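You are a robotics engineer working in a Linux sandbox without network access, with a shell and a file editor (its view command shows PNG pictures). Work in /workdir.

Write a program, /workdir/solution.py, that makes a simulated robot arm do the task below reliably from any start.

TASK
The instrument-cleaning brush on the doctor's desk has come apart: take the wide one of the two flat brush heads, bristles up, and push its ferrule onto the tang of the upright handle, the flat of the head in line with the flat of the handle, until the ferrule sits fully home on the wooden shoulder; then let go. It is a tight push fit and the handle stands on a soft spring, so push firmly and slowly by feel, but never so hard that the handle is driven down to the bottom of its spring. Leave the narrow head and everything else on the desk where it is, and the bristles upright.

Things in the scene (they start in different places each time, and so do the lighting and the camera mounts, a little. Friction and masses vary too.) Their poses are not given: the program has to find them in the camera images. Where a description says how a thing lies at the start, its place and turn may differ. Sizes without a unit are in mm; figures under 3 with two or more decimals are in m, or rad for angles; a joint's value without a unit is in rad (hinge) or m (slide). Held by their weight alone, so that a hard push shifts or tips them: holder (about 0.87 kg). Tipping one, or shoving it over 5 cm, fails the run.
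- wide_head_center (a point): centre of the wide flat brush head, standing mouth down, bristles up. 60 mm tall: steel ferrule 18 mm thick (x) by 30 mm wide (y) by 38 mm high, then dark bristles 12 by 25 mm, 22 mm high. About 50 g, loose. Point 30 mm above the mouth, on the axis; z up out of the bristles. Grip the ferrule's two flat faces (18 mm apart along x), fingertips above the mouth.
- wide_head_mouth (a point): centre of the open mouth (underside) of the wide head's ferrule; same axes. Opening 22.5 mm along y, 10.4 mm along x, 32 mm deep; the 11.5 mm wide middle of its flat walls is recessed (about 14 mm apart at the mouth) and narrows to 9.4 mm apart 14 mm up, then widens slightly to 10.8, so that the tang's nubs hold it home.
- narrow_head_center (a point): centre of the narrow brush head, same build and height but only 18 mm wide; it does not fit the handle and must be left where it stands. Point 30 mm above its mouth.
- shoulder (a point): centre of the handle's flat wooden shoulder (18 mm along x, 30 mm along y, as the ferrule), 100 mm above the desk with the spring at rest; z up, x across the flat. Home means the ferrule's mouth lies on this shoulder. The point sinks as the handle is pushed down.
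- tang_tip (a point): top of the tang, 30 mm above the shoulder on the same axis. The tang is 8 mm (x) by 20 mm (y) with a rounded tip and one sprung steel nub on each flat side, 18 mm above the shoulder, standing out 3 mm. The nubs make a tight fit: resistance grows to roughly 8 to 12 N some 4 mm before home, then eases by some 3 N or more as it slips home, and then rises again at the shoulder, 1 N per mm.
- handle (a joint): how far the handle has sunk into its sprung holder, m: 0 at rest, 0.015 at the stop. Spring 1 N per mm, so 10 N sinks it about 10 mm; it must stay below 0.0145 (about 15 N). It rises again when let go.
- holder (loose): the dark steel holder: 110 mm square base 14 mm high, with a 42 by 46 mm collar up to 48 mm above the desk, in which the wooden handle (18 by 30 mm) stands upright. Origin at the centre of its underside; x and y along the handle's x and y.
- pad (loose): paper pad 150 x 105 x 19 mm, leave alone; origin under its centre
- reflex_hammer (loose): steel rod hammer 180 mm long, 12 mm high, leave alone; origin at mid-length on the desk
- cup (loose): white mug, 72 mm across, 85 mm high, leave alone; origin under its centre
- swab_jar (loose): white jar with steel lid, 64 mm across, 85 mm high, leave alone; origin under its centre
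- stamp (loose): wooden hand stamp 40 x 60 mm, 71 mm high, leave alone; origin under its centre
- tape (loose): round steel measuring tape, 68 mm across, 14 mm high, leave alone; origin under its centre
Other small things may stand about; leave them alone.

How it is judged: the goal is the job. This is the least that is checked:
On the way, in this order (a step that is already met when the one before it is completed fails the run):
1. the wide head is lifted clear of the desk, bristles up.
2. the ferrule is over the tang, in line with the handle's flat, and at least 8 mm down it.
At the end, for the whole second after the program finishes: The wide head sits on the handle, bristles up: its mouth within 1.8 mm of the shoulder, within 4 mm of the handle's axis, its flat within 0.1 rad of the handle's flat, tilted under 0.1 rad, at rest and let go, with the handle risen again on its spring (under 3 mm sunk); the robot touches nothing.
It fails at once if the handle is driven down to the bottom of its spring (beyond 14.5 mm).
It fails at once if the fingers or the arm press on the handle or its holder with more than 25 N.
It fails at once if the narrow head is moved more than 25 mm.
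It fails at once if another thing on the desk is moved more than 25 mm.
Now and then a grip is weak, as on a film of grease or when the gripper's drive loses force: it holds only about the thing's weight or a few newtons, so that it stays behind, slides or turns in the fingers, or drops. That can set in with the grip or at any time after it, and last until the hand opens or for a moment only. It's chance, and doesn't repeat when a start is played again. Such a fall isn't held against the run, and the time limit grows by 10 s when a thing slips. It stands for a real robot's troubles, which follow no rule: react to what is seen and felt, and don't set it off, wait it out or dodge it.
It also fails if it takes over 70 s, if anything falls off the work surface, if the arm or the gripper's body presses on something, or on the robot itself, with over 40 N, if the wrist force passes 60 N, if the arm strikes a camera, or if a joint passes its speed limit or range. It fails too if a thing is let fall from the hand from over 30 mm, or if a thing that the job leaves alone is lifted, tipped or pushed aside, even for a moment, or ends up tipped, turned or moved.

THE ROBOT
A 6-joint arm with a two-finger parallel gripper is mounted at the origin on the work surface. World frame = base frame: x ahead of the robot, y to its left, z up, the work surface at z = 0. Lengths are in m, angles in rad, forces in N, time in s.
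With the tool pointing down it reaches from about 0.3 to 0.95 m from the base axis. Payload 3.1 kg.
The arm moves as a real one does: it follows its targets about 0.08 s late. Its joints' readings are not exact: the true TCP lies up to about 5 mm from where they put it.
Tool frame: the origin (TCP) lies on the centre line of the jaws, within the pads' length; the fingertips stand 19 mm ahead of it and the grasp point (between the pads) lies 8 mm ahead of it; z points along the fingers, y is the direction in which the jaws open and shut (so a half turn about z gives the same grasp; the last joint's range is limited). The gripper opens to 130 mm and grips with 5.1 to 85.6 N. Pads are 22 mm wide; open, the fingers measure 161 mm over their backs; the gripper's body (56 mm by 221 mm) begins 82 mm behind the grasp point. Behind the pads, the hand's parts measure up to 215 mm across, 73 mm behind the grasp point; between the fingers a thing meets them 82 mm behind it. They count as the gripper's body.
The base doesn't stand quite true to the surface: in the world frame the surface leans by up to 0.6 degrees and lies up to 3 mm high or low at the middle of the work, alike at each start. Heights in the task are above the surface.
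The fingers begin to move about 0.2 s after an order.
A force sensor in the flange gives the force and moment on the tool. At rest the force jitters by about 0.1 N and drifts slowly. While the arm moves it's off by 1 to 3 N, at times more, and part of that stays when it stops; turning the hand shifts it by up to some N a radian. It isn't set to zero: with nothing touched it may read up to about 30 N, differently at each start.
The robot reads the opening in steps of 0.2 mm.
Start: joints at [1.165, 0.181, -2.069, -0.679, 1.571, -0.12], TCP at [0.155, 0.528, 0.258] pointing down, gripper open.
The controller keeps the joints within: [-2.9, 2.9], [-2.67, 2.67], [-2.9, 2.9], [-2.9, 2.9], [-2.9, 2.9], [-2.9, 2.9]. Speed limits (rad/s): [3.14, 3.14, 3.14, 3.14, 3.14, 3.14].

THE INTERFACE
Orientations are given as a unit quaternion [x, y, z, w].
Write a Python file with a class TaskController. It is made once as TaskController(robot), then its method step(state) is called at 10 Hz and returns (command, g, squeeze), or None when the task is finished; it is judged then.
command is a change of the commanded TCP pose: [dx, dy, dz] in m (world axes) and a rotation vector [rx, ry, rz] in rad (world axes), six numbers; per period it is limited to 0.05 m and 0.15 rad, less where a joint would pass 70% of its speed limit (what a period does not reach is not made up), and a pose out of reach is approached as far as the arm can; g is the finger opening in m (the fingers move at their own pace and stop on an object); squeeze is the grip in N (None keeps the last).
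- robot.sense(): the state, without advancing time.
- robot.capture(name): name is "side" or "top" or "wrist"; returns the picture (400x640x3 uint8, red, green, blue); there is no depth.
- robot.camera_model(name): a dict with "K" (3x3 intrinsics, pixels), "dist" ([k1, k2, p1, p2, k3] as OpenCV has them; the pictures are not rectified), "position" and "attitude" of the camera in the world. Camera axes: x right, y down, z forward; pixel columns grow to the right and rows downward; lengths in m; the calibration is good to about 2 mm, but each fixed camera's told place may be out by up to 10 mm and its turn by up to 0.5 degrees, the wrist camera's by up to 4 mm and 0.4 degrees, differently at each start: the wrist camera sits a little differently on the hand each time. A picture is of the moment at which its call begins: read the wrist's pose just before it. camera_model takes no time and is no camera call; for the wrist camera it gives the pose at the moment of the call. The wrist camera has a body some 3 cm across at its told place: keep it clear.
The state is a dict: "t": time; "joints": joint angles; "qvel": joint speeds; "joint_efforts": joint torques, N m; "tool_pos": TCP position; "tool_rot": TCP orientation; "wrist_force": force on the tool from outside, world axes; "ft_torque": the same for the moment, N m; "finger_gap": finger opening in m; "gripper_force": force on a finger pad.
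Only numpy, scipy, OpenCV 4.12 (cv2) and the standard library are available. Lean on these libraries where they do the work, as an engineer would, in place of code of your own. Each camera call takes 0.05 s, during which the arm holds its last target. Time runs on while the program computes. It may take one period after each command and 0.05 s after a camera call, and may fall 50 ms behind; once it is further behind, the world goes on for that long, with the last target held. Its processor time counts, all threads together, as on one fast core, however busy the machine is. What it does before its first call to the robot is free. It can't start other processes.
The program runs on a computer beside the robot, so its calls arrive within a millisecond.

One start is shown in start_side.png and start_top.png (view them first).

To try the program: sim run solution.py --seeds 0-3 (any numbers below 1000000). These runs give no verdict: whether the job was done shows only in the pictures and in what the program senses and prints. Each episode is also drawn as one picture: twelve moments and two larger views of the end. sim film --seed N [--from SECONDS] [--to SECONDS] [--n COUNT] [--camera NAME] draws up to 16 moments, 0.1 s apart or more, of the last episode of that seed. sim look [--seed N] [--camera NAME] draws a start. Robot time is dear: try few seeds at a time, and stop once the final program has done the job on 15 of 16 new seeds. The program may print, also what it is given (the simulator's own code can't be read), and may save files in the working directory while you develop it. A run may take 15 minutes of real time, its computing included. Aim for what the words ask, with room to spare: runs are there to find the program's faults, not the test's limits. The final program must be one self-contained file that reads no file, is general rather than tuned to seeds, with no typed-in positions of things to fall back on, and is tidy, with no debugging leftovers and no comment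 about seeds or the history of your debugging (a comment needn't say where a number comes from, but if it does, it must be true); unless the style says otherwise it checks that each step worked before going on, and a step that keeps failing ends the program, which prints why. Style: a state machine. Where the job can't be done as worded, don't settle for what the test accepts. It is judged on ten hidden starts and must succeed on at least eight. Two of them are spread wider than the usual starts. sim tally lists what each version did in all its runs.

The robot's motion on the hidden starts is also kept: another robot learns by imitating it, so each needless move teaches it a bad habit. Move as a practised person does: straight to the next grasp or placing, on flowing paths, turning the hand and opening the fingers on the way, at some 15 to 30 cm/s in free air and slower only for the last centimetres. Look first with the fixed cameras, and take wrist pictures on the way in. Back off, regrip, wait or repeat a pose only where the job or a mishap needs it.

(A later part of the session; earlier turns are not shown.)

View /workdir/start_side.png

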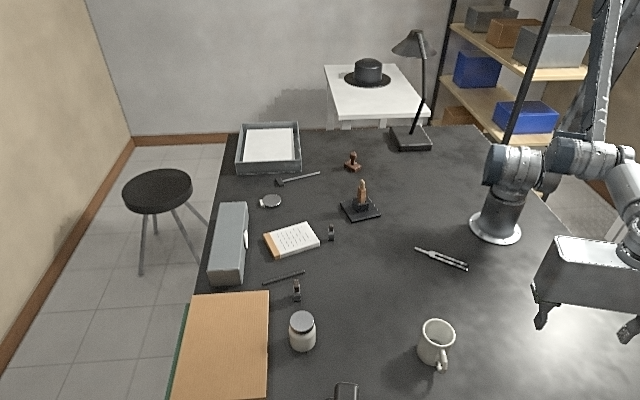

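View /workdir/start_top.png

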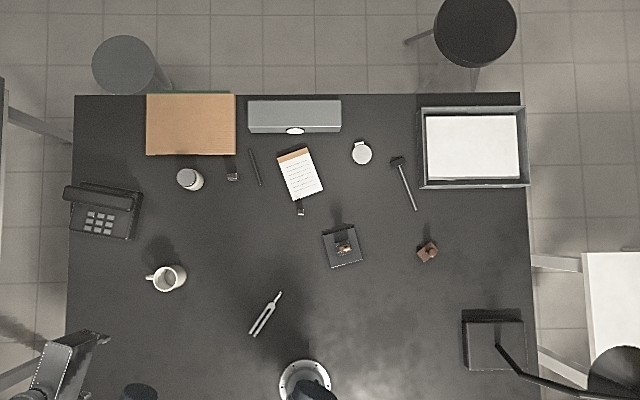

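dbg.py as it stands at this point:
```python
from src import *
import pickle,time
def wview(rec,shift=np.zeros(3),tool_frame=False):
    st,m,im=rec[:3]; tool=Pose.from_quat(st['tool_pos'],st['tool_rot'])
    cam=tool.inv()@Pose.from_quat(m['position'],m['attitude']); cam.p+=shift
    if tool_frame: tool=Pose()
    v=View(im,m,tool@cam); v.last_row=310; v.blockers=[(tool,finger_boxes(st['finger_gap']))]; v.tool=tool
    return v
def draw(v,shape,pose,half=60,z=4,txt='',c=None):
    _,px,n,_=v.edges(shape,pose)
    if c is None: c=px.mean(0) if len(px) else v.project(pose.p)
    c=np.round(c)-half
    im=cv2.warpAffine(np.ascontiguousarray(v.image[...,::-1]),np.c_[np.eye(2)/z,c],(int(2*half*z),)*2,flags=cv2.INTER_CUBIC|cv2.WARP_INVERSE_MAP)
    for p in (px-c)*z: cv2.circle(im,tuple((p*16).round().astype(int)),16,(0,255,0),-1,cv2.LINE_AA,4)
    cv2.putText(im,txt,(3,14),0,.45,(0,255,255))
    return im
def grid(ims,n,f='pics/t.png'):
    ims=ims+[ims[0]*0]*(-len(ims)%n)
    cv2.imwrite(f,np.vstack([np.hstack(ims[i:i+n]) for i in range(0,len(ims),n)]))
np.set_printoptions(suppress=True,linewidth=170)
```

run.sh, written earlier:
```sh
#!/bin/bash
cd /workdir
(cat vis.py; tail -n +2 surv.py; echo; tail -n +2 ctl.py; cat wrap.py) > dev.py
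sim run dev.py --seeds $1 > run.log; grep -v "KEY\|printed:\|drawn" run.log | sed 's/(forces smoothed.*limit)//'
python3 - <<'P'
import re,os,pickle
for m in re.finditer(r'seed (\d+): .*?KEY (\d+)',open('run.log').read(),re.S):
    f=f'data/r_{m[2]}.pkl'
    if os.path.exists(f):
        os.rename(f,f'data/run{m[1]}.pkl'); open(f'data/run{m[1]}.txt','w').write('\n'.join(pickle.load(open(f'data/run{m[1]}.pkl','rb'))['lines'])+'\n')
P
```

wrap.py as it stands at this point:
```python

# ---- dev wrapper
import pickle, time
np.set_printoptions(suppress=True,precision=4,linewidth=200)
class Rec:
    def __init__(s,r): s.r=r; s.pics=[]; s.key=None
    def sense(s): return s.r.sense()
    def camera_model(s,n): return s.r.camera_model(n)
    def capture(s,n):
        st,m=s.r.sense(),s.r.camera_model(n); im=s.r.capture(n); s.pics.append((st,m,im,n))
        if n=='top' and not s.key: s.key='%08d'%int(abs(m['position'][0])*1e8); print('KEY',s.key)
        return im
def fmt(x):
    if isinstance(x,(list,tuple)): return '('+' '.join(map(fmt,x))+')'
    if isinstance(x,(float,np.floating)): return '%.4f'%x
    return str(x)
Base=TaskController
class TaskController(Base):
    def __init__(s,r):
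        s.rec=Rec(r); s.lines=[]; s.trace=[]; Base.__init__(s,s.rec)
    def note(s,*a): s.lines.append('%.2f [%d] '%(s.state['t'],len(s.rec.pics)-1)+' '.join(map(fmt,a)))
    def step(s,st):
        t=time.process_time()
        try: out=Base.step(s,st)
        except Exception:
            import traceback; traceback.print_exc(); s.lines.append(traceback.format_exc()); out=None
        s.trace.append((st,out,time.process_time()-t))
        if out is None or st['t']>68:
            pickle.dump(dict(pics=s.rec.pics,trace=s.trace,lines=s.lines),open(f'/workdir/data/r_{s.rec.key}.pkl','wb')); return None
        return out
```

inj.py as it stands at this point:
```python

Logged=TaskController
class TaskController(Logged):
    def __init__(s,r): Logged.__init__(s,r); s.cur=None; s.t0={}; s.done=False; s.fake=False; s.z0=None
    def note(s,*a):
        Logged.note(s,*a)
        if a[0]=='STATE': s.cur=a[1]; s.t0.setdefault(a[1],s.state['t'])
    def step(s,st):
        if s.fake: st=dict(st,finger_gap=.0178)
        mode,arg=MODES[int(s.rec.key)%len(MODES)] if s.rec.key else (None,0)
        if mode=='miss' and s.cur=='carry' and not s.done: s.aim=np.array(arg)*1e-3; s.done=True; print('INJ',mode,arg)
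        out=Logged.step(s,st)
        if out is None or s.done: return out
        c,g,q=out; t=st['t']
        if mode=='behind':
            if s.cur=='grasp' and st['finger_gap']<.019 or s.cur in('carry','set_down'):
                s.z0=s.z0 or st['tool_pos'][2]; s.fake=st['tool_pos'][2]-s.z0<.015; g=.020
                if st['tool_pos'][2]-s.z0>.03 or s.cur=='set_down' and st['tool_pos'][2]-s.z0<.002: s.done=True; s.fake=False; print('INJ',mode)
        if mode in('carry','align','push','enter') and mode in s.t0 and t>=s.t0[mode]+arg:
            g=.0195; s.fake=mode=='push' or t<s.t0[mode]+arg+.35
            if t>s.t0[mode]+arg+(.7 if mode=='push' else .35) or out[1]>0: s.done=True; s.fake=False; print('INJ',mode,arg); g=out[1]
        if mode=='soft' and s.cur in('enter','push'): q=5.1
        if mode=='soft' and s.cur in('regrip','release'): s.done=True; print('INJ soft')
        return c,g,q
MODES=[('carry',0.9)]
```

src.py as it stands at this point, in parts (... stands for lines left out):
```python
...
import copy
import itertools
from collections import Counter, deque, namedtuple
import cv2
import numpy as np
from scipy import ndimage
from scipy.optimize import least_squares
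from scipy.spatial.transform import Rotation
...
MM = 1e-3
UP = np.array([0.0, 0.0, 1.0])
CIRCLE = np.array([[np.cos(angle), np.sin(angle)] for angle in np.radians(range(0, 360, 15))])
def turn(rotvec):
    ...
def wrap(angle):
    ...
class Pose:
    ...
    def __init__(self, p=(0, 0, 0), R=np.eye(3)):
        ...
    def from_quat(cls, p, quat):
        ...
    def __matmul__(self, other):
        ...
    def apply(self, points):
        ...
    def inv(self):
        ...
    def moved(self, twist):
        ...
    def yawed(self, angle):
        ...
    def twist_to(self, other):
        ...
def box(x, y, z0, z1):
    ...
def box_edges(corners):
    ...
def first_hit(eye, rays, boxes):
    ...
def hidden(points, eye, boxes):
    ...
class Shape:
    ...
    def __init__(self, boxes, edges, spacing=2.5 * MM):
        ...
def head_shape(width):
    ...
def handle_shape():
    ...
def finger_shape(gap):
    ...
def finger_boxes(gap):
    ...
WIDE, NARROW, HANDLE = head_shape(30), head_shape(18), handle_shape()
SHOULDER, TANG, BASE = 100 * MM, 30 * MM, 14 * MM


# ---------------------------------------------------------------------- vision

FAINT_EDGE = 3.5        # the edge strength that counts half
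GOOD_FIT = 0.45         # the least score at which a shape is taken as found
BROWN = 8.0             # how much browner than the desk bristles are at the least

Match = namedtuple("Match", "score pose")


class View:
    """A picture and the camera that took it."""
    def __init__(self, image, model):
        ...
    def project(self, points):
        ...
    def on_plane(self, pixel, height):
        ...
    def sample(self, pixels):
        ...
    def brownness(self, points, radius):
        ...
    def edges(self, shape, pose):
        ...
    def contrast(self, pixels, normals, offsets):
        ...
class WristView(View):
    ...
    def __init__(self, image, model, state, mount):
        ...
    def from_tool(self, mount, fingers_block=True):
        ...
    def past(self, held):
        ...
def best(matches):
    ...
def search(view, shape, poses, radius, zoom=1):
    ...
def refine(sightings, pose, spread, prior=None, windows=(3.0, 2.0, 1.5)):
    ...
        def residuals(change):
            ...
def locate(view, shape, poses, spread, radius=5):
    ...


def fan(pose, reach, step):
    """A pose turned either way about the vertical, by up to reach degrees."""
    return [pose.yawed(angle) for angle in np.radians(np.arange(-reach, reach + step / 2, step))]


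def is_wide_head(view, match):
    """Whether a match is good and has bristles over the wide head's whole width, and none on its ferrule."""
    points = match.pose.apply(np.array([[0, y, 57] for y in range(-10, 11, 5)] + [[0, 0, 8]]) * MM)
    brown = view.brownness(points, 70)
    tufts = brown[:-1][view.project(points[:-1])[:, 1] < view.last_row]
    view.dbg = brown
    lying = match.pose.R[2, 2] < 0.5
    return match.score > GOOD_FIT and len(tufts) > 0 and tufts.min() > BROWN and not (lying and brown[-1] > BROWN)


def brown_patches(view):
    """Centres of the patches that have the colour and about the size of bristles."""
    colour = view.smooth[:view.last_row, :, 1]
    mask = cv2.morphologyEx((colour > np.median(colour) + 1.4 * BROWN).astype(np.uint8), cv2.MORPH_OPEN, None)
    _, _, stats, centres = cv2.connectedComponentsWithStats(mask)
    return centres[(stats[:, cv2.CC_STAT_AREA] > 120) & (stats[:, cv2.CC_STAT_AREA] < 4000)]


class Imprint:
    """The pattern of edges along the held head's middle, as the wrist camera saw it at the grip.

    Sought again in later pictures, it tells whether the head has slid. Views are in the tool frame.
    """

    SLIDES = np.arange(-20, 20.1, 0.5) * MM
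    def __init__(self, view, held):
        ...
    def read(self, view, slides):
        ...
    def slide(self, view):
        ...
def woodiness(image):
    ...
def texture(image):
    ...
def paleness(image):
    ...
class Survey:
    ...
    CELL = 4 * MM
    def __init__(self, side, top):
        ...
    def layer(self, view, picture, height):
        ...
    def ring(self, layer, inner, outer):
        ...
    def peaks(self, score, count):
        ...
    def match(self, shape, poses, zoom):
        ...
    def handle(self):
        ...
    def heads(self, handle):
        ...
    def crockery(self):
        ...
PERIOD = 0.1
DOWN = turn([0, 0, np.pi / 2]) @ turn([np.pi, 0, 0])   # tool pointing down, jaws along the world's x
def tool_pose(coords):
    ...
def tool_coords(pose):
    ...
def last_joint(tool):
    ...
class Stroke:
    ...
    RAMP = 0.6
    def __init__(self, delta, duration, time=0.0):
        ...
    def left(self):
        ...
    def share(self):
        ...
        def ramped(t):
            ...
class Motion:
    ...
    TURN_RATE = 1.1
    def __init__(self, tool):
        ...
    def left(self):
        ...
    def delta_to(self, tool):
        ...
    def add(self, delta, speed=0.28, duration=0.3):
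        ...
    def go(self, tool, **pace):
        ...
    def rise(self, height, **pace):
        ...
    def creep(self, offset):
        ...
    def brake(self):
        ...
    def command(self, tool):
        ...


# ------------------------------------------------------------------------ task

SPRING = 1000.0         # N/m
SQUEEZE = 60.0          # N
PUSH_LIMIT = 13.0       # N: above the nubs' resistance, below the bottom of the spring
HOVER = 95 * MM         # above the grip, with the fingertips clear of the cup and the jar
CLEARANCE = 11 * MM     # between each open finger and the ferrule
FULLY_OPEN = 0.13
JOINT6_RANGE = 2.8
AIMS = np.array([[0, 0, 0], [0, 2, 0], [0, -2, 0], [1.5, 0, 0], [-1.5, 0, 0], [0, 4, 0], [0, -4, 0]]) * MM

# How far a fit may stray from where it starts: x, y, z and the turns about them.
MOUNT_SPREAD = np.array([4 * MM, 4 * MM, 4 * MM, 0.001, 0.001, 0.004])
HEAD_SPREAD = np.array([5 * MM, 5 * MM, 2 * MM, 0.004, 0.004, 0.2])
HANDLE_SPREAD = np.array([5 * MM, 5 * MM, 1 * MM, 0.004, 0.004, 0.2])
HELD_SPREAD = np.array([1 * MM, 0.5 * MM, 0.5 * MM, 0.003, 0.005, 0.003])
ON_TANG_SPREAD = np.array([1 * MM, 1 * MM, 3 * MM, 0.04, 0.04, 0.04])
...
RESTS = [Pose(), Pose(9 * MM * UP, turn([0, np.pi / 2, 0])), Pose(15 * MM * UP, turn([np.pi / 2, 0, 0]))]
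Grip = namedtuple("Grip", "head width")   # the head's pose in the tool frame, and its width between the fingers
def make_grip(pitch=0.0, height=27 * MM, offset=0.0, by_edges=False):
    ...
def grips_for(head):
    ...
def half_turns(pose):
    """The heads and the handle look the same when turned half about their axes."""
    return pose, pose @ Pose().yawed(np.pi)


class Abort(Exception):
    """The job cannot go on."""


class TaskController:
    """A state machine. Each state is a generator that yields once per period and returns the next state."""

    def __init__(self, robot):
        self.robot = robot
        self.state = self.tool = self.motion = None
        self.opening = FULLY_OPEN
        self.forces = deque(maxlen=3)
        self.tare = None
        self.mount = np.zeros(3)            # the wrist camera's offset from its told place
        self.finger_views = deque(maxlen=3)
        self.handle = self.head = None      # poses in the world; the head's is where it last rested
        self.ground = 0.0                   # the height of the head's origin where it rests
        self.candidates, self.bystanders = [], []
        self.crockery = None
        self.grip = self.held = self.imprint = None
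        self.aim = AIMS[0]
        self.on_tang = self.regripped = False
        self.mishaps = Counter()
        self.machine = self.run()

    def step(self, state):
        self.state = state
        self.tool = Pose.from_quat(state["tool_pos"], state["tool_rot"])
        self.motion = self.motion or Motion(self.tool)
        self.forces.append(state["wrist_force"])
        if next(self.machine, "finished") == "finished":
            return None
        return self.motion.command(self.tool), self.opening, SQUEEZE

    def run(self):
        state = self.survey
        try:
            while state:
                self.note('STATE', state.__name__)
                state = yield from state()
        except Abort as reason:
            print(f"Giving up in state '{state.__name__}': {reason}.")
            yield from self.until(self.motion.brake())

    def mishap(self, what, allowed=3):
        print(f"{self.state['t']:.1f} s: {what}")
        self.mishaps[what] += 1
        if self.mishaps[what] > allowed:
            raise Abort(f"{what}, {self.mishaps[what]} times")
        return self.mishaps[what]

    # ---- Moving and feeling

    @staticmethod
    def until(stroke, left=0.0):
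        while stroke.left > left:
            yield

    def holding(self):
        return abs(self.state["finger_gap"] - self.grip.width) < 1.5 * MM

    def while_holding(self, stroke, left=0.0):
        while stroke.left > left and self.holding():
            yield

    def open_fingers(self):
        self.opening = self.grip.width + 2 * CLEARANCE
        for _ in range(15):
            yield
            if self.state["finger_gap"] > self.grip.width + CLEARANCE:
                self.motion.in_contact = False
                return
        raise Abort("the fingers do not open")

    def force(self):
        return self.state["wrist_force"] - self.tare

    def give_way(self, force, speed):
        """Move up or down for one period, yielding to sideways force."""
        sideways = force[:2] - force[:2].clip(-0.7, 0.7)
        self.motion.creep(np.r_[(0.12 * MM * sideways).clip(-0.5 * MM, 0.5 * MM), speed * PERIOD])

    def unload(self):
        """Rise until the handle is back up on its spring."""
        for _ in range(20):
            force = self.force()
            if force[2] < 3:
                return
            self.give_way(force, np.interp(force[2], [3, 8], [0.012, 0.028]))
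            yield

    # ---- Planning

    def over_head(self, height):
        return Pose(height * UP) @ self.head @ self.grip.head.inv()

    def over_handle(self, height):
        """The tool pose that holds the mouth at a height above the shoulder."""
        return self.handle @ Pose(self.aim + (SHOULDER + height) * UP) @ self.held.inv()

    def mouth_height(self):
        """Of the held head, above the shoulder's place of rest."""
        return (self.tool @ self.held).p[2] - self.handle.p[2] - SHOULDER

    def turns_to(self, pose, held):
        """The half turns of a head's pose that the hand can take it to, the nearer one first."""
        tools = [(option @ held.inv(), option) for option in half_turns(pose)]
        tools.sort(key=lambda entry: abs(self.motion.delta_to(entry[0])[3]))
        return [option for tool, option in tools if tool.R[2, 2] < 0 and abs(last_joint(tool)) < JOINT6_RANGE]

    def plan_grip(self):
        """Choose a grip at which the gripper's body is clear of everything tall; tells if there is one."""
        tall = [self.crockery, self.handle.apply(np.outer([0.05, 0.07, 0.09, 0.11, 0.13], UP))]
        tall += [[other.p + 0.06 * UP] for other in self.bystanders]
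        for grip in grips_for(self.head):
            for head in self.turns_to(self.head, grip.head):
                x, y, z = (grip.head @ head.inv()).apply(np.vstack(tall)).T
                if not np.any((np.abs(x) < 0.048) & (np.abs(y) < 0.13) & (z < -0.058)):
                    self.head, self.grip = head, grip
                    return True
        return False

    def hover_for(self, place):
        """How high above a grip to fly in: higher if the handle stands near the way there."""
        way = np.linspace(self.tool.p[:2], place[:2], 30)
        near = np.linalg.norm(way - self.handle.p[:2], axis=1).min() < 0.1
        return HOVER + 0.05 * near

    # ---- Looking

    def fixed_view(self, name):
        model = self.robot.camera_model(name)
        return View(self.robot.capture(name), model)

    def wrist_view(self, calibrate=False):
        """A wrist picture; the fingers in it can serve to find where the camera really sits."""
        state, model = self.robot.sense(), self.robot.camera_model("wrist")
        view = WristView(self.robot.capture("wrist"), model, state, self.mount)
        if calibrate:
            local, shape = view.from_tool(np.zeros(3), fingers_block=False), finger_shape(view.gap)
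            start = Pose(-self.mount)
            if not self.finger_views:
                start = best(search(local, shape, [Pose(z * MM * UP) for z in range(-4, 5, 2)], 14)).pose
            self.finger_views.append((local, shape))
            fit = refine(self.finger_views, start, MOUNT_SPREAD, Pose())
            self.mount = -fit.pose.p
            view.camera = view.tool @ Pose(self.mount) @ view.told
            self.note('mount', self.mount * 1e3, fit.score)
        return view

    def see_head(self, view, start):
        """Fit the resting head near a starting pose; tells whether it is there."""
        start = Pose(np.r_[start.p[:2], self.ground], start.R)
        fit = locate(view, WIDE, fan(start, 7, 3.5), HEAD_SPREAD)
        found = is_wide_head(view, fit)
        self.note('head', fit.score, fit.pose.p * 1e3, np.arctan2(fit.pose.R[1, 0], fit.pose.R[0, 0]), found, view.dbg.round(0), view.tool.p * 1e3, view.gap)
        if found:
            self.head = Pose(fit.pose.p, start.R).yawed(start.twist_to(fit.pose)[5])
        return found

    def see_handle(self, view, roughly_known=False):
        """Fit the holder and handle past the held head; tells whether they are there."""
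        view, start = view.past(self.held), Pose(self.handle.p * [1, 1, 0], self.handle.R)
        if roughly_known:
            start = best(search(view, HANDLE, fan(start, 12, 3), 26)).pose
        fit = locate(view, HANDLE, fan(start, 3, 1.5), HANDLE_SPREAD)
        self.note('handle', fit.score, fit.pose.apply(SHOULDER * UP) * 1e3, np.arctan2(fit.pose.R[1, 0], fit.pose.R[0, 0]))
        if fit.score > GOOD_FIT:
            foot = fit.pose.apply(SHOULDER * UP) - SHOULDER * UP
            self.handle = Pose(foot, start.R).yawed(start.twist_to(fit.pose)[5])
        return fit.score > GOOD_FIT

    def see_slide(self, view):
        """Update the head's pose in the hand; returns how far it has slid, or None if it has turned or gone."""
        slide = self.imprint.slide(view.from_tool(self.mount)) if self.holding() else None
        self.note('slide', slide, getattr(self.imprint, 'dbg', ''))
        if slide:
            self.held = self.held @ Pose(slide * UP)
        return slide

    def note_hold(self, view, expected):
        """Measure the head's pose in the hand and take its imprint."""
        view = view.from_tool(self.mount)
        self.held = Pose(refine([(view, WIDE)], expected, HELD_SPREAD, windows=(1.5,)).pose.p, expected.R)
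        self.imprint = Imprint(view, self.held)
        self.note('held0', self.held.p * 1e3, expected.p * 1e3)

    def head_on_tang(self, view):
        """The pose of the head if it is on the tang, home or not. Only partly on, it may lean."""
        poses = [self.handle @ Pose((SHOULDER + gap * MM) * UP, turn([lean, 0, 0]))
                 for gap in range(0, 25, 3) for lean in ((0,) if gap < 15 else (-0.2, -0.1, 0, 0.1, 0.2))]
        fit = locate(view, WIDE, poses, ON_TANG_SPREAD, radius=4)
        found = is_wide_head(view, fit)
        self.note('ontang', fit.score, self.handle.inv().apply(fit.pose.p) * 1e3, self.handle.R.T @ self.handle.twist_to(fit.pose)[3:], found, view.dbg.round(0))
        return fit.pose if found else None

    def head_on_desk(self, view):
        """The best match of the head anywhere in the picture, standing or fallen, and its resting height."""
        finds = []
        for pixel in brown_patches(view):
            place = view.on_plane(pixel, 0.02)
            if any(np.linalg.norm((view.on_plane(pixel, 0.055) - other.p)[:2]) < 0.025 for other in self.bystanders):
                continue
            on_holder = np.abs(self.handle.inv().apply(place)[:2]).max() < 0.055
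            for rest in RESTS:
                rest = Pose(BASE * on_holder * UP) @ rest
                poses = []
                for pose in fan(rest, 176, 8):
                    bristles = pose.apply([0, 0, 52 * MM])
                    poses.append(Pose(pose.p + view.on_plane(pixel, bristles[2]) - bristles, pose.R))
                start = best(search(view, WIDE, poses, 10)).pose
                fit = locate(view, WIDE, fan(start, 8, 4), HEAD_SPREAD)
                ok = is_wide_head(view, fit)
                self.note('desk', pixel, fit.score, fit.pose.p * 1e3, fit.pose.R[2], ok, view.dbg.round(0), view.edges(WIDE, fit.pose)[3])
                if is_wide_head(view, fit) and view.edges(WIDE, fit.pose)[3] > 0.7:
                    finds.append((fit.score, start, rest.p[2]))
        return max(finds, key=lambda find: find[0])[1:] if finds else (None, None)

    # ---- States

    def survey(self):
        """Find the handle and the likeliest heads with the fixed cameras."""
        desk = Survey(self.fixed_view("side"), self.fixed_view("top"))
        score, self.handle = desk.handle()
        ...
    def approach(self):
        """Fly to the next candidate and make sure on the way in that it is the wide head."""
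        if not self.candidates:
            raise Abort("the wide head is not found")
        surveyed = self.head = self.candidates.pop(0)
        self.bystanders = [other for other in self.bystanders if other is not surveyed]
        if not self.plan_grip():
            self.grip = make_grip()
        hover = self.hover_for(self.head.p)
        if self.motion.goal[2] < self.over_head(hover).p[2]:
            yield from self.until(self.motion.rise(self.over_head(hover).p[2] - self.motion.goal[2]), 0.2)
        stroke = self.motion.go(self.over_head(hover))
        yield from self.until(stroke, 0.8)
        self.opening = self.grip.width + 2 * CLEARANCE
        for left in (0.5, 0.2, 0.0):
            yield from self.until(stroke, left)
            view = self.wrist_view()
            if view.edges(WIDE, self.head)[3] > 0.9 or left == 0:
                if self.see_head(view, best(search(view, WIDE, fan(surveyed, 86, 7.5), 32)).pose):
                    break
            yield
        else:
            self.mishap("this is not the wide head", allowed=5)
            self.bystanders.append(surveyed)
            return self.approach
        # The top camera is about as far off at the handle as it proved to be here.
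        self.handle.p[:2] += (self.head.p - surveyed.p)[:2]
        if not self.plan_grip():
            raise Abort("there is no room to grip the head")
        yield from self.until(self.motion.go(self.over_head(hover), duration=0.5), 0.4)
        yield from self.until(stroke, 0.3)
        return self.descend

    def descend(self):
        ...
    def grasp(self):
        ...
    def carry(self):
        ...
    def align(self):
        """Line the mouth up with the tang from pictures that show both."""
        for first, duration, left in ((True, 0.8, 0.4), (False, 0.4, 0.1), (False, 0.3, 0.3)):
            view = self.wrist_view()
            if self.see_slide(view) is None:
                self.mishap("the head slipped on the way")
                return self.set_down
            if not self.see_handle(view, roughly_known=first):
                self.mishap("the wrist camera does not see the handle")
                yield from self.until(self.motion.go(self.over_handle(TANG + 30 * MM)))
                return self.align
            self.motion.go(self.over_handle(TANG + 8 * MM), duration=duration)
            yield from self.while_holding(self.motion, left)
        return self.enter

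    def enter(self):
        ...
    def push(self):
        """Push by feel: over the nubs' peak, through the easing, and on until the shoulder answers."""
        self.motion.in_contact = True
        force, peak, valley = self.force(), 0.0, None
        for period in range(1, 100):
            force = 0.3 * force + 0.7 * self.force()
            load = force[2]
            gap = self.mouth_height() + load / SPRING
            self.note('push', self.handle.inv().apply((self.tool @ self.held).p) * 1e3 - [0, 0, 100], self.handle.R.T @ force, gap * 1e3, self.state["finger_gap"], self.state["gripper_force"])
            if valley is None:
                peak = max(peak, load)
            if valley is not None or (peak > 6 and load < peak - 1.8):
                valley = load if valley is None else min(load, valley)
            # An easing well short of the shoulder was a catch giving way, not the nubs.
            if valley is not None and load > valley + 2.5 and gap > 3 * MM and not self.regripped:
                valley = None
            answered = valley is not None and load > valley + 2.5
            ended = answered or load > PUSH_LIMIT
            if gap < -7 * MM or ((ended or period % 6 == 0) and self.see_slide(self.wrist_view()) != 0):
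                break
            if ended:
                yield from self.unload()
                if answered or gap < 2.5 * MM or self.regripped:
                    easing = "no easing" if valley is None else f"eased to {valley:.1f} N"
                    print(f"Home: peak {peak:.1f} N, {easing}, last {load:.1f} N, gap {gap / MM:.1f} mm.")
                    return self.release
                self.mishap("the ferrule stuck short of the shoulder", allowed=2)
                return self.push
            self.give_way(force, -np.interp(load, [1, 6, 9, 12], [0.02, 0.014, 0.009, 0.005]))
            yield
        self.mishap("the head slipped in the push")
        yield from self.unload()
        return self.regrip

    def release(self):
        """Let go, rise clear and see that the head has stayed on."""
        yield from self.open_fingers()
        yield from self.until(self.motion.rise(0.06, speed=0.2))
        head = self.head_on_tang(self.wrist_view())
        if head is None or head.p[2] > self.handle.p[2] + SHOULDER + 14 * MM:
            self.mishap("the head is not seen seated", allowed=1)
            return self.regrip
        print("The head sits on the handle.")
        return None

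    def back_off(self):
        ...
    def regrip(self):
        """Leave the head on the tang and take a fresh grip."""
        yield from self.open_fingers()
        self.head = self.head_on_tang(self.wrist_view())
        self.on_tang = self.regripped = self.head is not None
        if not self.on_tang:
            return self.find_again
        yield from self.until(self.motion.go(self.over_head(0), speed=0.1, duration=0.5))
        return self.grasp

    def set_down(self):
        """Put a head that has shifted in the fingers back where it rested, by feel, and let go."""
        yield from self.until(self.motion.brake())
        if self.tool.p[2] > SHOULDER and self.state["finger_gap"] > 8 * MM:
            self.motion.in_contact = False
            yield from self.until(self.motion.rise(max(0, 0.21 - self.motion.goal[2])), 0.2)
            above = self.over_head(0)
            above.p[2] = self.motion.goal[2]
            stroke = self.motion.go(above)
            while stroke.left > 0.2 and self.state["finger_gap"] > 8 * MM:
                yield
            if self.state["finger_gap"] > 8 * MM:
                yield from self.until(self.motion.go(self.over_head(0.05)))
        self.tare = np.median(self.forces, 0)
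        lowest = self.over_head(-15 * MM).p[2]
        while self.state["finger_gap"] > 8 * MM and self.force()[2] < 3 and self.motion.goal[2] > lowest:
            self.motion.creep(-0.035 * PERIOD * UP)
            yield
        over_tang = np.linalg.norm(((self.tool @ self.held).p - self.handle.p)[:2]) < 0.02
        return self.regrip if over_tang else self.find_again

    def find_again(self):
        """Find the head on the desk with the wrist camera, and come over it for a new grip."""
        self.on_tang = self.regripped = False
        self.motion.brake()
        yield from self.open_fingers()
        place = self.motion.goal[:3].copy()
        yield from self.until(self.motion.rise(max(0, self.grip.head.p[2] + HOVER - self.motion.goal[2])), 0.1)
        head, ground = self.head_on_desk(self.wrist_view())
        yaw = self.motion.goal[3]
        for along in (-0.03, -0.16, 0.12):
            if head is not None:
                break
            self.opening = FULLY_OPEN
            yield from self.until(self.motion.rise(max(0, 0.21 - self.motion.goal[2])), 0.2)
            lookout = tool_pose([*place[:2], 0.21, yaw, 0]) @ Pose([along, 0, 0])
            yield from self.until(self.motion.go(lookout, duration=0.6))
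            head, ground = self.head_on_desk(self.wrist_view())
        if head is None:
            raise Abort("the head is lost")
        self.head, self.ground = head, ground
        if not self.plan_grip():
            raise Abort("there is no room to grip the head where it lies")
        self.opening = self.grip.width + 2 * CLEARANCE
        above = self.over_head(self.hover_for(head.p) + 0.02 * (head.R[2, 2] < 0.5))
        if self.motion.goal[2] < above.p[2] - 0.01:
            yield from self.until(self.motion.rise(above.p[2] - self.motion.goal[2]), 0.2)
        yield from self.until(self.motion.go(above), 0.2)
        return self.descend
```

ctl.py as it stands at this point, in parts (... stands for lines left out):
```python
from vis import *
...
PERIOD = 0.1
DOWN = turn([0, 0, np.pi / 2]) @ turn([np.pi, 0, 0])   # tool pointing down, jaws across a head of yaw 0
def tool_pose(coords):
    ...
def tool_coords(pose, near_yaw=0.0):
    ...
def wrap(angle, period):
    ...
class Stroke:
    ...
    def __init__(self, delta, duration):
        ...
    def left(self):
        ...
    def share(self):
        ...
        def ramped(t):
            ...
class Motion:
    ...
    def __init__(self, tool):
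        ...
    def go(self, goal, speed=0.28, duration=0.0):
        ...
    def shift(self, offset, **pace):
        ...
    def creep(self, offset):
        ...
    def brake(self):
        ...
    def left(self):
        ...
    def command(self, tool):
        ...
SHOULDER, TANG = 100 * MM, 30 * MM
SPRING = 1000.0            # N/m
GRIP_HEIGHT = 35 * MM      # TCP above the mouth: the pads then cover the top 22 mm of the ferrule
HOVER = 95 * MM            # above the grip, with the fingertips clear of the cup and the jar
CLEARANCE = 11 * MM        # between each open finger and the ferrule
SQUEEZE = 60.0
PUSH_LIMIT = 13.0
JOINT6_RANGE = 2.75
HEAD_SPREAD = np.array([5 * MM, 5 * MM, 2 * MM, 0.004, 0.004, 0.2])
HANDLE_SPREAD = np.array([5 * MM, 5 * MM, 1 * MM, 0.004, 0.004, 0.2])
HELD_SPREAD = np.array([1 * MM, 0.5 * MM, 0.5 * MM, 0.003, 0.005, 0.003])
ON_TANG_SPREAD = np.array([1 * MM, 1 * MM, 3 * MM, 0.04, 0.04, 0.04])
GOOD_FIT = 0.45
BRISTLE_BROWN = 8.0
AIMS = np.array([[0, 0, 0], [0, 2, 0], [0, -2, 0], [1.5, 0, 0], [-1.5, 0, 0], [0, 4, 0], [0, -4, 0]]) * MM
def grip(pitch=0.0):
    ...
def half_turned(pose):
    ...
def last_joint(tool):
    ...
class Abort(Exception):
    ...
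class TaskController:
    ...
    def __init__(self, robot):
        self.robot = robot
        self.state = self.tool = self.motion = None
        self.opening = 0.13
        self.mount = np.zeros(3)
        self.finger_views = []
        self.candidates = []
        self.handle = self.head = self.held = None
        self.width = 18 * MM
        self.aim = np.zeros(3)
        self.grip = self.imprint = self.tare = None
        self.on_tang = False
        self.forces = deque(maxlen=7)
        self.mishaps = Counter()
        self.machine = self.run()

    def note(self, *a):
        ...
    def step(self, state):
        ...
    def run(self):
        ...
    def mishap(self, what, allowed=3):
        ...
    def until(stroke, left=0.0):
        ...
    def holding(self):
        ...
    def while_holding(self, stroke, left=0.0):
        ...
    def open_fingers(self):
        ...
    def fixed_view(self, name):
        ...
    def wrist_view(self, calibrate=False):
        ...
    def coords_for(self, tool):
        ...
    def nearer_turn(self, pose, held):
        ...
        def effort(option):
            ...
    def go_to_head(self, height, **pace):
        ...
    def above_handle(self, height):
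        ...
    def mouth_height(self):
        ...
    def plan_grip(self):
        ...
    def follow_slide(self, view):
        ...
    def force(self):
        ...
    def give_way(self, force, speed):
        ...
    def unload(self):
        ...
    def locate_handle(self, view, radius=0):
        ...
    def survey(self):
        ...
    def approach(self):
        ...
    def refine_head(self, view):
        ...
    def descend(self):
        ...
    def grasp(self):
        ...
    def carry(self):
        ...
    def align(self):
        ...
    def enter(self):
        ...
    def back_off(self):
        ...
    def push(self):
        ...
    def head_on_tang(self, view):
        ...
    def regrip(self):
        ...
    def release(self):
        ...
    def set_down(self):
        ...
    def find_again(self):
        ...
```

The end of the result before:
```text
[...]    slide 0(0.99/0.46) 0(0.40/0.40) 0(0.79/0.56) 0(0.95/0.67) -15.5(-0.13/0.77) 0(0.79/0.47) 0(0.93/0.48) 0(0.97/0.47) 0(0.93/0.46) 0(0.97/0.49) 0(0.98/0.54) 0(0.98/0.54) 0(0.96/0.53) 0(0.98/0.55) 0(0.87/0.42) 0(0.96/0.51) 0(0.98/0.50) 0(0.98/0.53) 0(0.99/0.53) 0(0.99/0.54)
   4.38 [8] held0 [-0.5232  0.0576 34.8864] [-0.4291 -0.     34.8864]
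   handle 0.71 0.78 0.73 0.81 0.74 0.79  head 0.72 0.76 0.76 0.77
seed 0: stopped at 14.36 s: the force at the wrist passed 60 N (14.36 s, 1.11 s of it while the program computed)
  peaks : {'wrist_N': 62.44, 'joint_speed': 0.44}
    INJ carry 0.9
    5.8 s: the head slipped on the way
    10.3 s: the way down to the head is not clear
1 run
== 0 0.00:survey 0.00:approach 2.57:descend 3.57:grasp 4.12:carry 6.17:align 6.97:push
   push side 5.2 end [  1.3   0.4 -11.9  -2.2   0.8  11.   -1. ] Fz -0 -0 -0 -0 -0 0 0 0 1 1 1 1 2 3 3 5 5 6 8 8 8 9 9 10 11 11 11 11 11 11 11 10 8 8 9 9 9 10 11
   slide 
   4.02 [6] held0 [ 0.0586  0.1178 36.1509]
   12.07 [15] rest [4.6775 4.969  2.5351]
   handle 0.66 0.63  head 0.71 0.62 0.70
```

```bash
cd /workdir; sim film --seed 0 --from 5 --to 14.4 --n 16
```

```text
picture: /workdir/pics/part_0_0.png
```

View /workdir/pics/part_0_0.png

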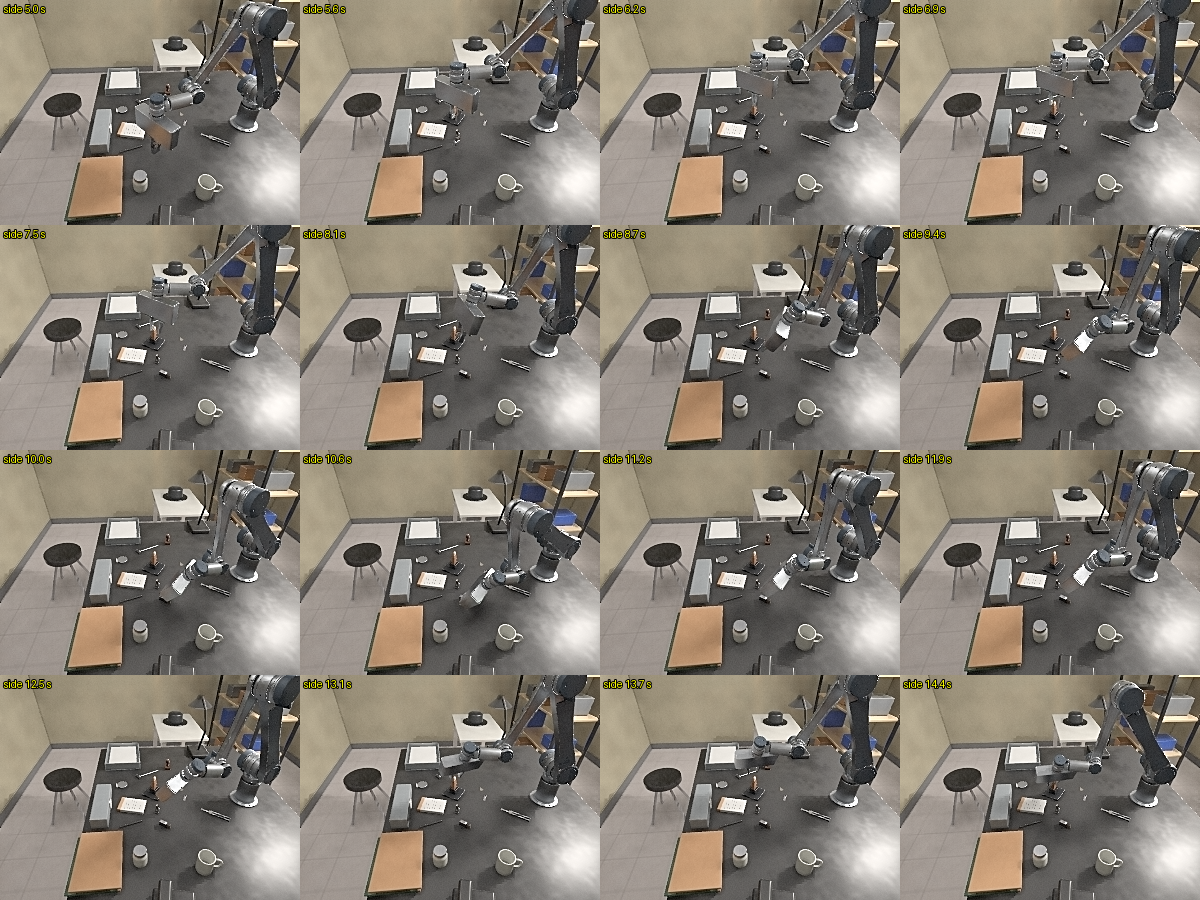

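```bash
cd /workdir; python3 - <<'E'
s=open('wrap.py').read()
s=s.replace("        if out is None or st['t']>68:","""        if s.mishaps and len(s.lines)!=getattr(s,'nl',0):
            s.nl=len(s.lines); open(f'/workdir/data/l_{s.rec.key}.txt','w').write('\\n'.join(s.lines))
            if len(s.rec.pics)!=getattr(s,'npc',0):
                s.npc=len(s.rec.pics); pickle.dump(dict(pics=s.rec.pics,trace=s.trace,lines=s.lines),open(f'/workdir/data/r_{s.rec.key}.pkl','wb'))
        if out is None or st['t']>68:""")
open('wrap.py','w').write(s)
E
cat > inj.sh <<'E'
(cat inj_base.py; echo "MODES=$2") > inj.py; ./run.sh $1 inj.py
E
chmod +x inj.sh; ./inj.sh 0 "[('carry',0.9)]"; grep -v "desk.*False" data/run0.txt | tail -n +12 | cut -c1-190
```

```text
seed 0: ran (13.1 s, 1.1 s of it while the program computed)
  peaks : {'wrist_N': 6.38, 'joint_speed': 0.44}
    INJ carry 0.9
    5.8 s: the head slipped on the way
    10.3 s: the way down to the head is not clear
    Giving up in state 'find_again': there is no room to grip the head where it lies.
1 run
4.22 [7] held0 [ 1.8275 -0.0246 35.8893] [ 1.9041 -0.     35.8503]
4.22 [7] STATE carry
4.67 [8] slide 0.0000 (0.9798 0.0000 0.4459 -0.0015)
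5.83 [8] STATE align
5.83 [9] slide None (0.9798 0.0000 0.4459 -0.0015)
5.83 [9] STATE set_down
6.08 [9] STATE find_again
6.67 [10] desk [121.6794  47.7647] 0.7009 [544.2609 167.2242  15.2703] [-0.      1.      0.0003] True [14. 14. 14. 14. 15. -3.] 1.0000
9.13 [10] STATE descend
9.93 [11] head 0.9225 [546.7044 166.7719  15.2479] -2.2182 False [4. 4. 4. 4. 4. 0.] [524.4377 182.992  103.8537] 0.0400
10.18 [12] mount [ 1.0578 -1.5709  1.6544] 0.7812
10.18 [12] head 0.8798 [546.5293 166.7979  15.5637] -2.2231 False [ 0.  0.  0. -0. -1. -1.] [523.5636 181.3829  64.4052] 0.0400
10.33 [12] STATE find_again
11.13 [13] desk [608.7452  30.6627] 0.5936 [562.341  -83.2462  14.0864] [-0.0004  0.0001  1.    ] True [ 82.  77.  79.  80.  81. -20.] 0.9595
11.13 [13] desk [608.7452  30.6627] 0.5325 [ 601.6412 -127.4332   22.8902] [-1.     -0.0001  0.    ] True [57. 66. 74. 81. 87.  0.] 0.8876
```

```bash
cd /workdir; python3 - <<'E'
from dbg import *
d=pickle.load(open('data/run0.pkl','rb'))
grid([d['pics'][i][2][...,::-1] for i in (10,11,12,13)],2)
E
```

View /workdir/pics/t.png

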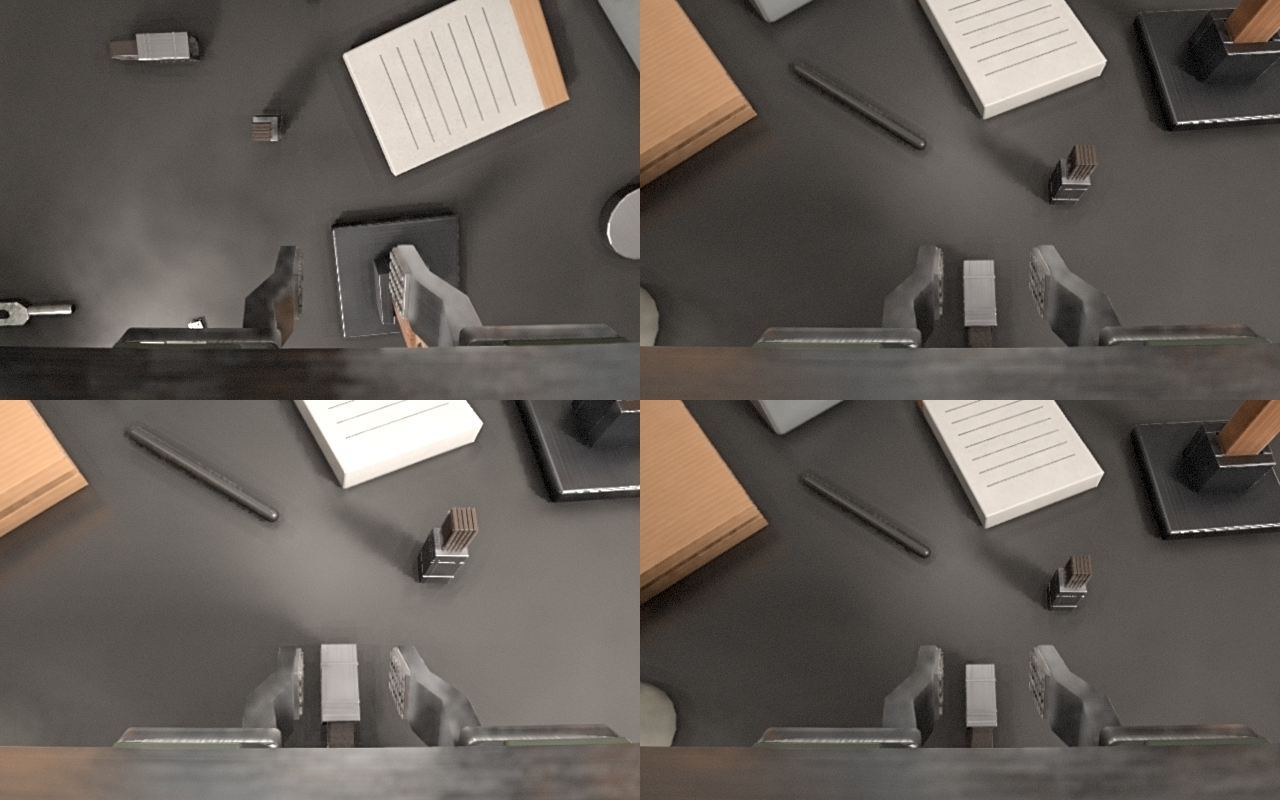

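```bash
cd /workdir; python3 - <<'E'
s=open('src.py').read()
def rep(a,b):
    global s
    assert a in s,a
    s=s.replace(a,b)
rep("BROWN = 8.0             # how much browner than the desk bristles are at the least","BRISTLES = 7.0, 55.0    # how much browner than the desk bristles are; wood is browner still")
a=s.index("def is_wide_head"); b=s.index("class Imprint")
s=s[:a]+'''def has_wide_bristles(view, pose):
    """Whether the picture shows bristles over the whole width of a wide head at a pose."""
    tufts = pose.apply(np.array([[0, y, 57] for y in range(-10, 11, 5)]) * MM)
    brown = view.brownness(tufts, 70)[view.project(tufts)[:, 1] < view.last_row]
    view.dbg = brown
    return len(brown) > 0 and BRISTLES[0] < brown.min() and np.median(brown) < BRISTLES[1]


def brown_patches(view):
    """Centres of the patches that have the colour and about the size of bristles."""
    colour = view.smooth[:view.last_row, :, 1]
    brown = colour - np.median(colour)
    mask = cv2.morphologyEx((brown > BRISTLES[0]).astype(np.uint8), cv2.MORPH_OPEN, np.ones((5, 5)))
    count, labels, stats, centres = cv2.connectedComponentsWithStats(mask)
    area = stats[:, cv2.CC_STAT_AREA]
    return centres[(area > 120) & (area < 4000) & (ndimage.mean(brown, labels, range(count)) < BRISTLES[1])]


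'''+s[b:]
rep('''        found = is_wide_head(view, fit)
        self.note('head', fit.score, fit.pose.p * 1e3, np.arctan2(fit.pose.R[1, 0], fit.pose.R[0, 0]), found, view.dbg.round(0), view.tool.p * 1e3, view.gap)
        if found:
            self.head = Pose(fit.pose.p, start.R).yawed(start.twist_to(fit.pose)[5])
        return found
''','''        self.note('head', fit.score, fit.pose.p * 1e3, np.arctan2(fit.pose.R[1, 0], fit.pose.R[0, 0]), has_wide_bristles(view, fit.pose), view.dbg.round(0), view.tool.p * 1e3, view.gap)
        if fit.score > GOOD_FIT:
            self.head = Pose(fit.pose.p, start.R).yawed(start.twist_to(fit.pose)[5])
        return fit.score > GOOD_FIT
''')
rep('''                if self.see_head(view, best(search(view, WIDE, fan(surveyed, 86, 7.5), 32)).pose):
                    break
''','''                start = best(search(view, WIDE, fan(surveyed, 86, 7.5), 32)).pose
                if self.see_head(view, start) and has_wide_bristles(view, self.head):
                    break
''')
rep("        found = is_wide_head(view, fit)\n        self.note('ontang'","        found = fit.score > GOOD_FIT and has_wide_bristles(view, fit.pose)\n        self.note('ontang'")
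rep("found, view.dbg.round(0))\n        return fit.pose","found, getattr(view, 'dbg', ''))\n        return fit.pose")
a=s.index("    def head_on_desk"); b=s.index("    # ---- States")
s=s[:a]+'''    def search_desk(self, view):
        """Look for the head anywhere in the picture, standing or fallen; tells whether it is there."""
        finds = []
        for pixel in brown_patches(view):
            if any(np.linalg.norm((view.on_plane(pixel, 0.055) - other.p)[:2]) < 0.025 for other in self.bystanders):
                continue
            on_holder = np.abs(self.handle.inv().apply(view.on_plane(pixel, 0.02))[:2]).max() < 0.055
            for rest in RESTS:
                poses = []
                for pose in fan(Pose(BASE * on_holder * UP) @ rest, 175, 10):
                    bristles = pose.apply([0, 0, 52 * MM])
                    poses.append(Pose(pose.p + view.on_plane(pixel, bristles[2]) - bristles, pose.R))
                score, start = best(search(view, WIDE, poses, 10))
                if score > 0.35 and view.edges(WIDE, start)[3] > 0.7:
                    fit = locate(view, WIDE, fan(start, 8, 4), HEAD_SPREAD)
                    self.note('desk', pixel, score, fit.score, fit.pose.p * 1e3, fit.pose.R[2], has_wide_bristles(view, fit.pose), view.dbg.round(0))
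                    if fit.score > GOOD_FIT + 0.1 and has_wide_bristles(view, fit.pose):
                        finds.append(Match(fit.score, start))
        if not finds:
            return False
        start = best(finds).pose
        self.ground = start.p[2]
        return self.see_head(view, start)

'''+s[b:]
a=s.index("        head, ground = self.head_on_desk(self.wrist_view())\n        yaw"); b=s.index("        if not self.plan_grip():\n            raise Abort(\"there is no room to grip the head where")
s=s[:a]+'''        view = self.wrist_view()
        found = (self.see_head(view, self.head) and has_wide_bristles(view, self.head)) or self.search_desk(view)
        lookouts = [tool_pose([*place[:2], HIGH, self.motion.goal[3], 0]) @ Pose([along, 0, 0])
                    for along in (-0.04, -0.16, 0.1)]
        while not found:
            if not lookouts:
                raise Abort("the head is lost")
            self.opening = FULLY_OPEN
            yield from self.climb(HIGH)
            yield from self.until(self.motion.go(lookouts.pop(0), duration=0.6))
            found = self.search_desk(self.wrist_view())
'''+s[b:]
rep('''        yield from self.until(self.motion.rise(max(0, self.grip.head.p[2] + HOVER - self.motion.goal[2])), 0.1)
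''','''        yield from self.climb(self.over_head(HOVER).p[2])
        yield from self.until(self.motion)
''')
rep('''        above = self.over_head(self.hover_for(head.p) + 0.02 * (head.R[2, 2] < 0.5))
        if self.motion.goal[2] < above.p[2] - 0.01:
            yield from self.until(self.motion.rise(above.p[2] - self.motion.goal[2]), 0.2)
''','''        above = self.hover_pose()
        yield from self.climb(above.p[2])
''')
rep('''    def hover_for(self, place):
        """How high above a grip to fly in: higher if the handle stands near the way there."""
        way = np.linspace(self.tool.p[:2], place[:2], 30)
        near = np.linalg.norm(way - self.handle.p[:2], axis=1).min() < 0.1
        return HOVER + 0.05 * near
''','''    def hover_pose(self, height=None):
        """The tool pose straight above the grip: by default higher if the handle stands near the way there."""
        tool = self.head @ self.grip.head.inv()
        way = np.linspace(self.tool.p[:2], tool.p[:2], 30)
        near = np.linalg.norm(way - self.handle.p[:2], axis=1).min() < 0.1
        tool.p[2] = height or HOVER + 0.045 * near
        return tool
''')
rep("HOVER = 95 * MM         # above the grip, with the fingertips clear of the cup and the jar","HOVER = 0.13            # a TCP height with the fingertips clear of the cup and the jar\nHIGH = 0.21             # a TCP height with a hanging head clear of the tang")
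rep("self.climb(self.over_head(HOVER).p[2])","self.climb(HOVER)")
rep('''        hover = self.hover_for(self.head.p)
        if self.motion.goal[2] < self.over_head(hover).p[2]:
            yield from self.until(self.motion.rise(self.over_head(hover).p[2] - self.motion.goal[2]), 0.2)
        stroke = self.motion.go(self.over_head(hover))
''','''        above = self.hover_pose()
        yield from self.climb(above.p[2])
        stroke = self.motion.go(above)
''')
rep("self.motion.go(self.over_head(hover), duration=0.5)","self.motion.go(self.hover_pose(above.p[2]), duration=0.5)")
rep('''    def holding(self):''','''    def climb(self, height):
        """Rise straight up if the tool is below a height; the next move may blend in."""
        if self.motion.goal[2] < height - 5 * MM:
            yield from self.until(self.motion.rise(height - self.motion.goal[2]), 0.2)

    def holding(self):''')
rep('''            yield from self.until(self.motion.rise(max(0, 0.21 - self.motion.goal[2])), 0.2)
            above = self.over_head(0)
            above.p[2] = self.motion.goal[2]
            stroke = self.motion.go(above)
''','''            yield from self.climb(HIGH)
            stroke = self.motion.go(self.hover_pose(HIGH))
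''')
rep('''        self.head = self.head_on_tang(self.wrist_view())
        self.on_tang = self.regripped = self.head is not None
        if not self.on_tang:
            return self.find_again
''','''        head = self.head_on_tang(self.wrist_view())
        if head is None:
            return self.find_again
        self.head, self.on_tang, self.height_known = head, True, False
''')
rep("        self.on_tang = self.regripped = False\n        self.mishaps","        self.on_tang = False\n        self.height_known = True            # whether the mouth's height in the hand is known to a millimetre\n        self.mishaps")
rep("        self.on_tang = self.regripped = False\n","        self.on_tang, self.height_known = False, True\n")
rep("            self.held = self.held @ Pose(slide * UP)\n","            self.held, self.height_known = self.held @ Pose(slide * UP), False\n")
rep("gap > 3 * MM and not self.regripped:","gap > 5 * MM and self.height_known:")
rep("gap < 2.5 * MM or self.regripped:","gap < 2.5 * MM or not self.height_known:")
rep('''                self.mishap("the ferrule stuck short of the shoulder", allowed=2)
                return self.push
''','''                self.mishap("the ferrule stuck short of the shoulder", allowed=1)
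                return self.regrip
''')
open('src.py','w').write(s)
E
./inj.sh 0 "[('carry',0.9)]"; grep -v "desk.*False" data/run0.txt | tail -n +12 | cut -c1-190
```

```text
seed 0: ran (21.79 s, 1.64 s of it while the program computed)
  peaks : {'wrist_N': 42.41, 'joint_speed': 0.34}
    INJ carry 0.9
    5.8 s: the head slipped on the way
    9.5 s: the way down to the head is not clear
    15.0 s: the way down to the head is not clear
    20.3 s: the way down to the head is not clear
    Giving up in state 'descend': the way down to the head is not clear, 3 times.
1 run
4.23 [7] held0 [ 0.0203 -0.083  36.3469] [ 0.1124 -0.     36.3332]
4.23 [7] STATE carry
4.68 [8] slide 0.0000 (0.9905 0.0000 0.4324 -0.0015)
5.83 [8] STATE align
5.83 [9] slide None (0.9905 0.0000 0.4324 -0.0015)
5.83 [9] STATE set_down
6.08 [9] STATE find_again
6.48 [10] head 0.0000 [587.6628 264.5027   0.    ] -1.0543 False [ 0.  1.  1.  0. -0.] [559.5753   9.6038 196.4439] 0.0370
6.48 [10] desk [340.1019  29.2759] 0.8536 0.7236 [614.5553 148.1894   9.5512] [-1. -0.  0.] True [18. 23. 21. 22. 22.]
6.48 [10] desk [340.1019  29.2759] 0.7468 0.6909 [606.8177 142.4008  14.5352] [ 0.0001  1.     -0.0001] True [23. 22. 22. 22. 22.]
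6.48 [10] head 0.7294 [614.6265 148.2135   9.524 ] -2.2112 True [18. 23. 21. 22. 22.] [559.5753   9.6038 196.4439] 0.0370
8.41 [10] STATE descend
8.81 [11] head 0.7891 [614.0178 147.0055   9.5136] -0.7082 False [] [630.6786 125.779  113.0613] 0.0519
9.06 [12] mount [ 1.0645 -1.5616  1.7229] 0.7846
9.06 [12] head 0.7524 [614.2849 147.1762   9.6031] -0.3890 False [] [630.1088 125.4594  77.308 ] 0.0519
9.51 [12] STATE find_again
10.41 [13] head 0.8262 [613.8409 146.9109   9.3709] -1.3652 False [] [626.8438 126.9167 125.1252] 0.0519
12.21 [14] desk [331.5029 170.3269] 0.5161 0.5264 [635.1455 113.3546  -0.2235] [-0.0006  0.0002  1.    ] True [14. 23. 24. 23. 22.]
12.21 [14] desk [331.5029 170.3269] 0.9169 0.8979 [614.1494 145.5521   9.724 ] [-1.     -0.      0.0003] True [21. 21. 20. 20. 20.]
12.21 [14] desk [331.5029 170.3269] 0.7415 0.6299 [608.2091 143.0799  14.5458] [-0.0001  1.     -0.    ] True [23. 22. 22. 21. 20.]
12.21 [14] head 0.8975 [614.1497 145.5645   9.7381] -1.0007 True [21. 21. 20. 20. 20.] [651.1803  92.7522 210.1571] 0.1301
13.93 [14] STATE descend
14.33 [15] head 0.8213 [614.0063 146.9487   9.5109] -0.5614 False [] [630.6217 124.009  113.4413] 0.0519
14.58 [16] mount [ 0.8323 -1.6196  2.3541] 0.6737
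14.58 [16] head 0.8292 [614.0321 147.0226   9.7463] -0.5296 False [] [629.9109 124.8524  77.6345] 0.0519
15.03 [16] STATE find_again
15.93 [17] head 0.8212 [613.7592 146.9957   9.3651] -0.9435 False [] [626.8021 126.2209 125.6421] 0.0519
17.79 [18] desk [332.0443 170.063 ] 0.9189 0.8894 [613.9229 145.1396   9.7561] [-1.     -0.      0.0004] True [18. 20. 20. 21. 19.]
17.79 [18] desk [332.0443 170.063 ] 0.7742 0.6444 [607.8251 142.6773  14.5941] [-0.0002  1.     -0.0001] True [22. 21. 21. 20. 19.]
17.79 [18] head 0.8894 [613.9229 145.1396   9.7561] -1.0867 True [18. 20. 20. 21. 19.] [650.9848  92.5538 210.1941] 0.1301
19.19 [18] STATE descend
19.59 [19] head 0.8005 [613.7617 146.9158   9.5167] -0.5457 False [] [630.5368 123.6478 113.3039] 0.0519
19.84 [20] mount [ 0.7813 -1.687   2.4532] 0.5829
19.84 [20] head 0.7878 [613.9262 146.9251   9.716 ] -0.4338 False [] [629.7883 124.6028  77.4644] 0.0519
```

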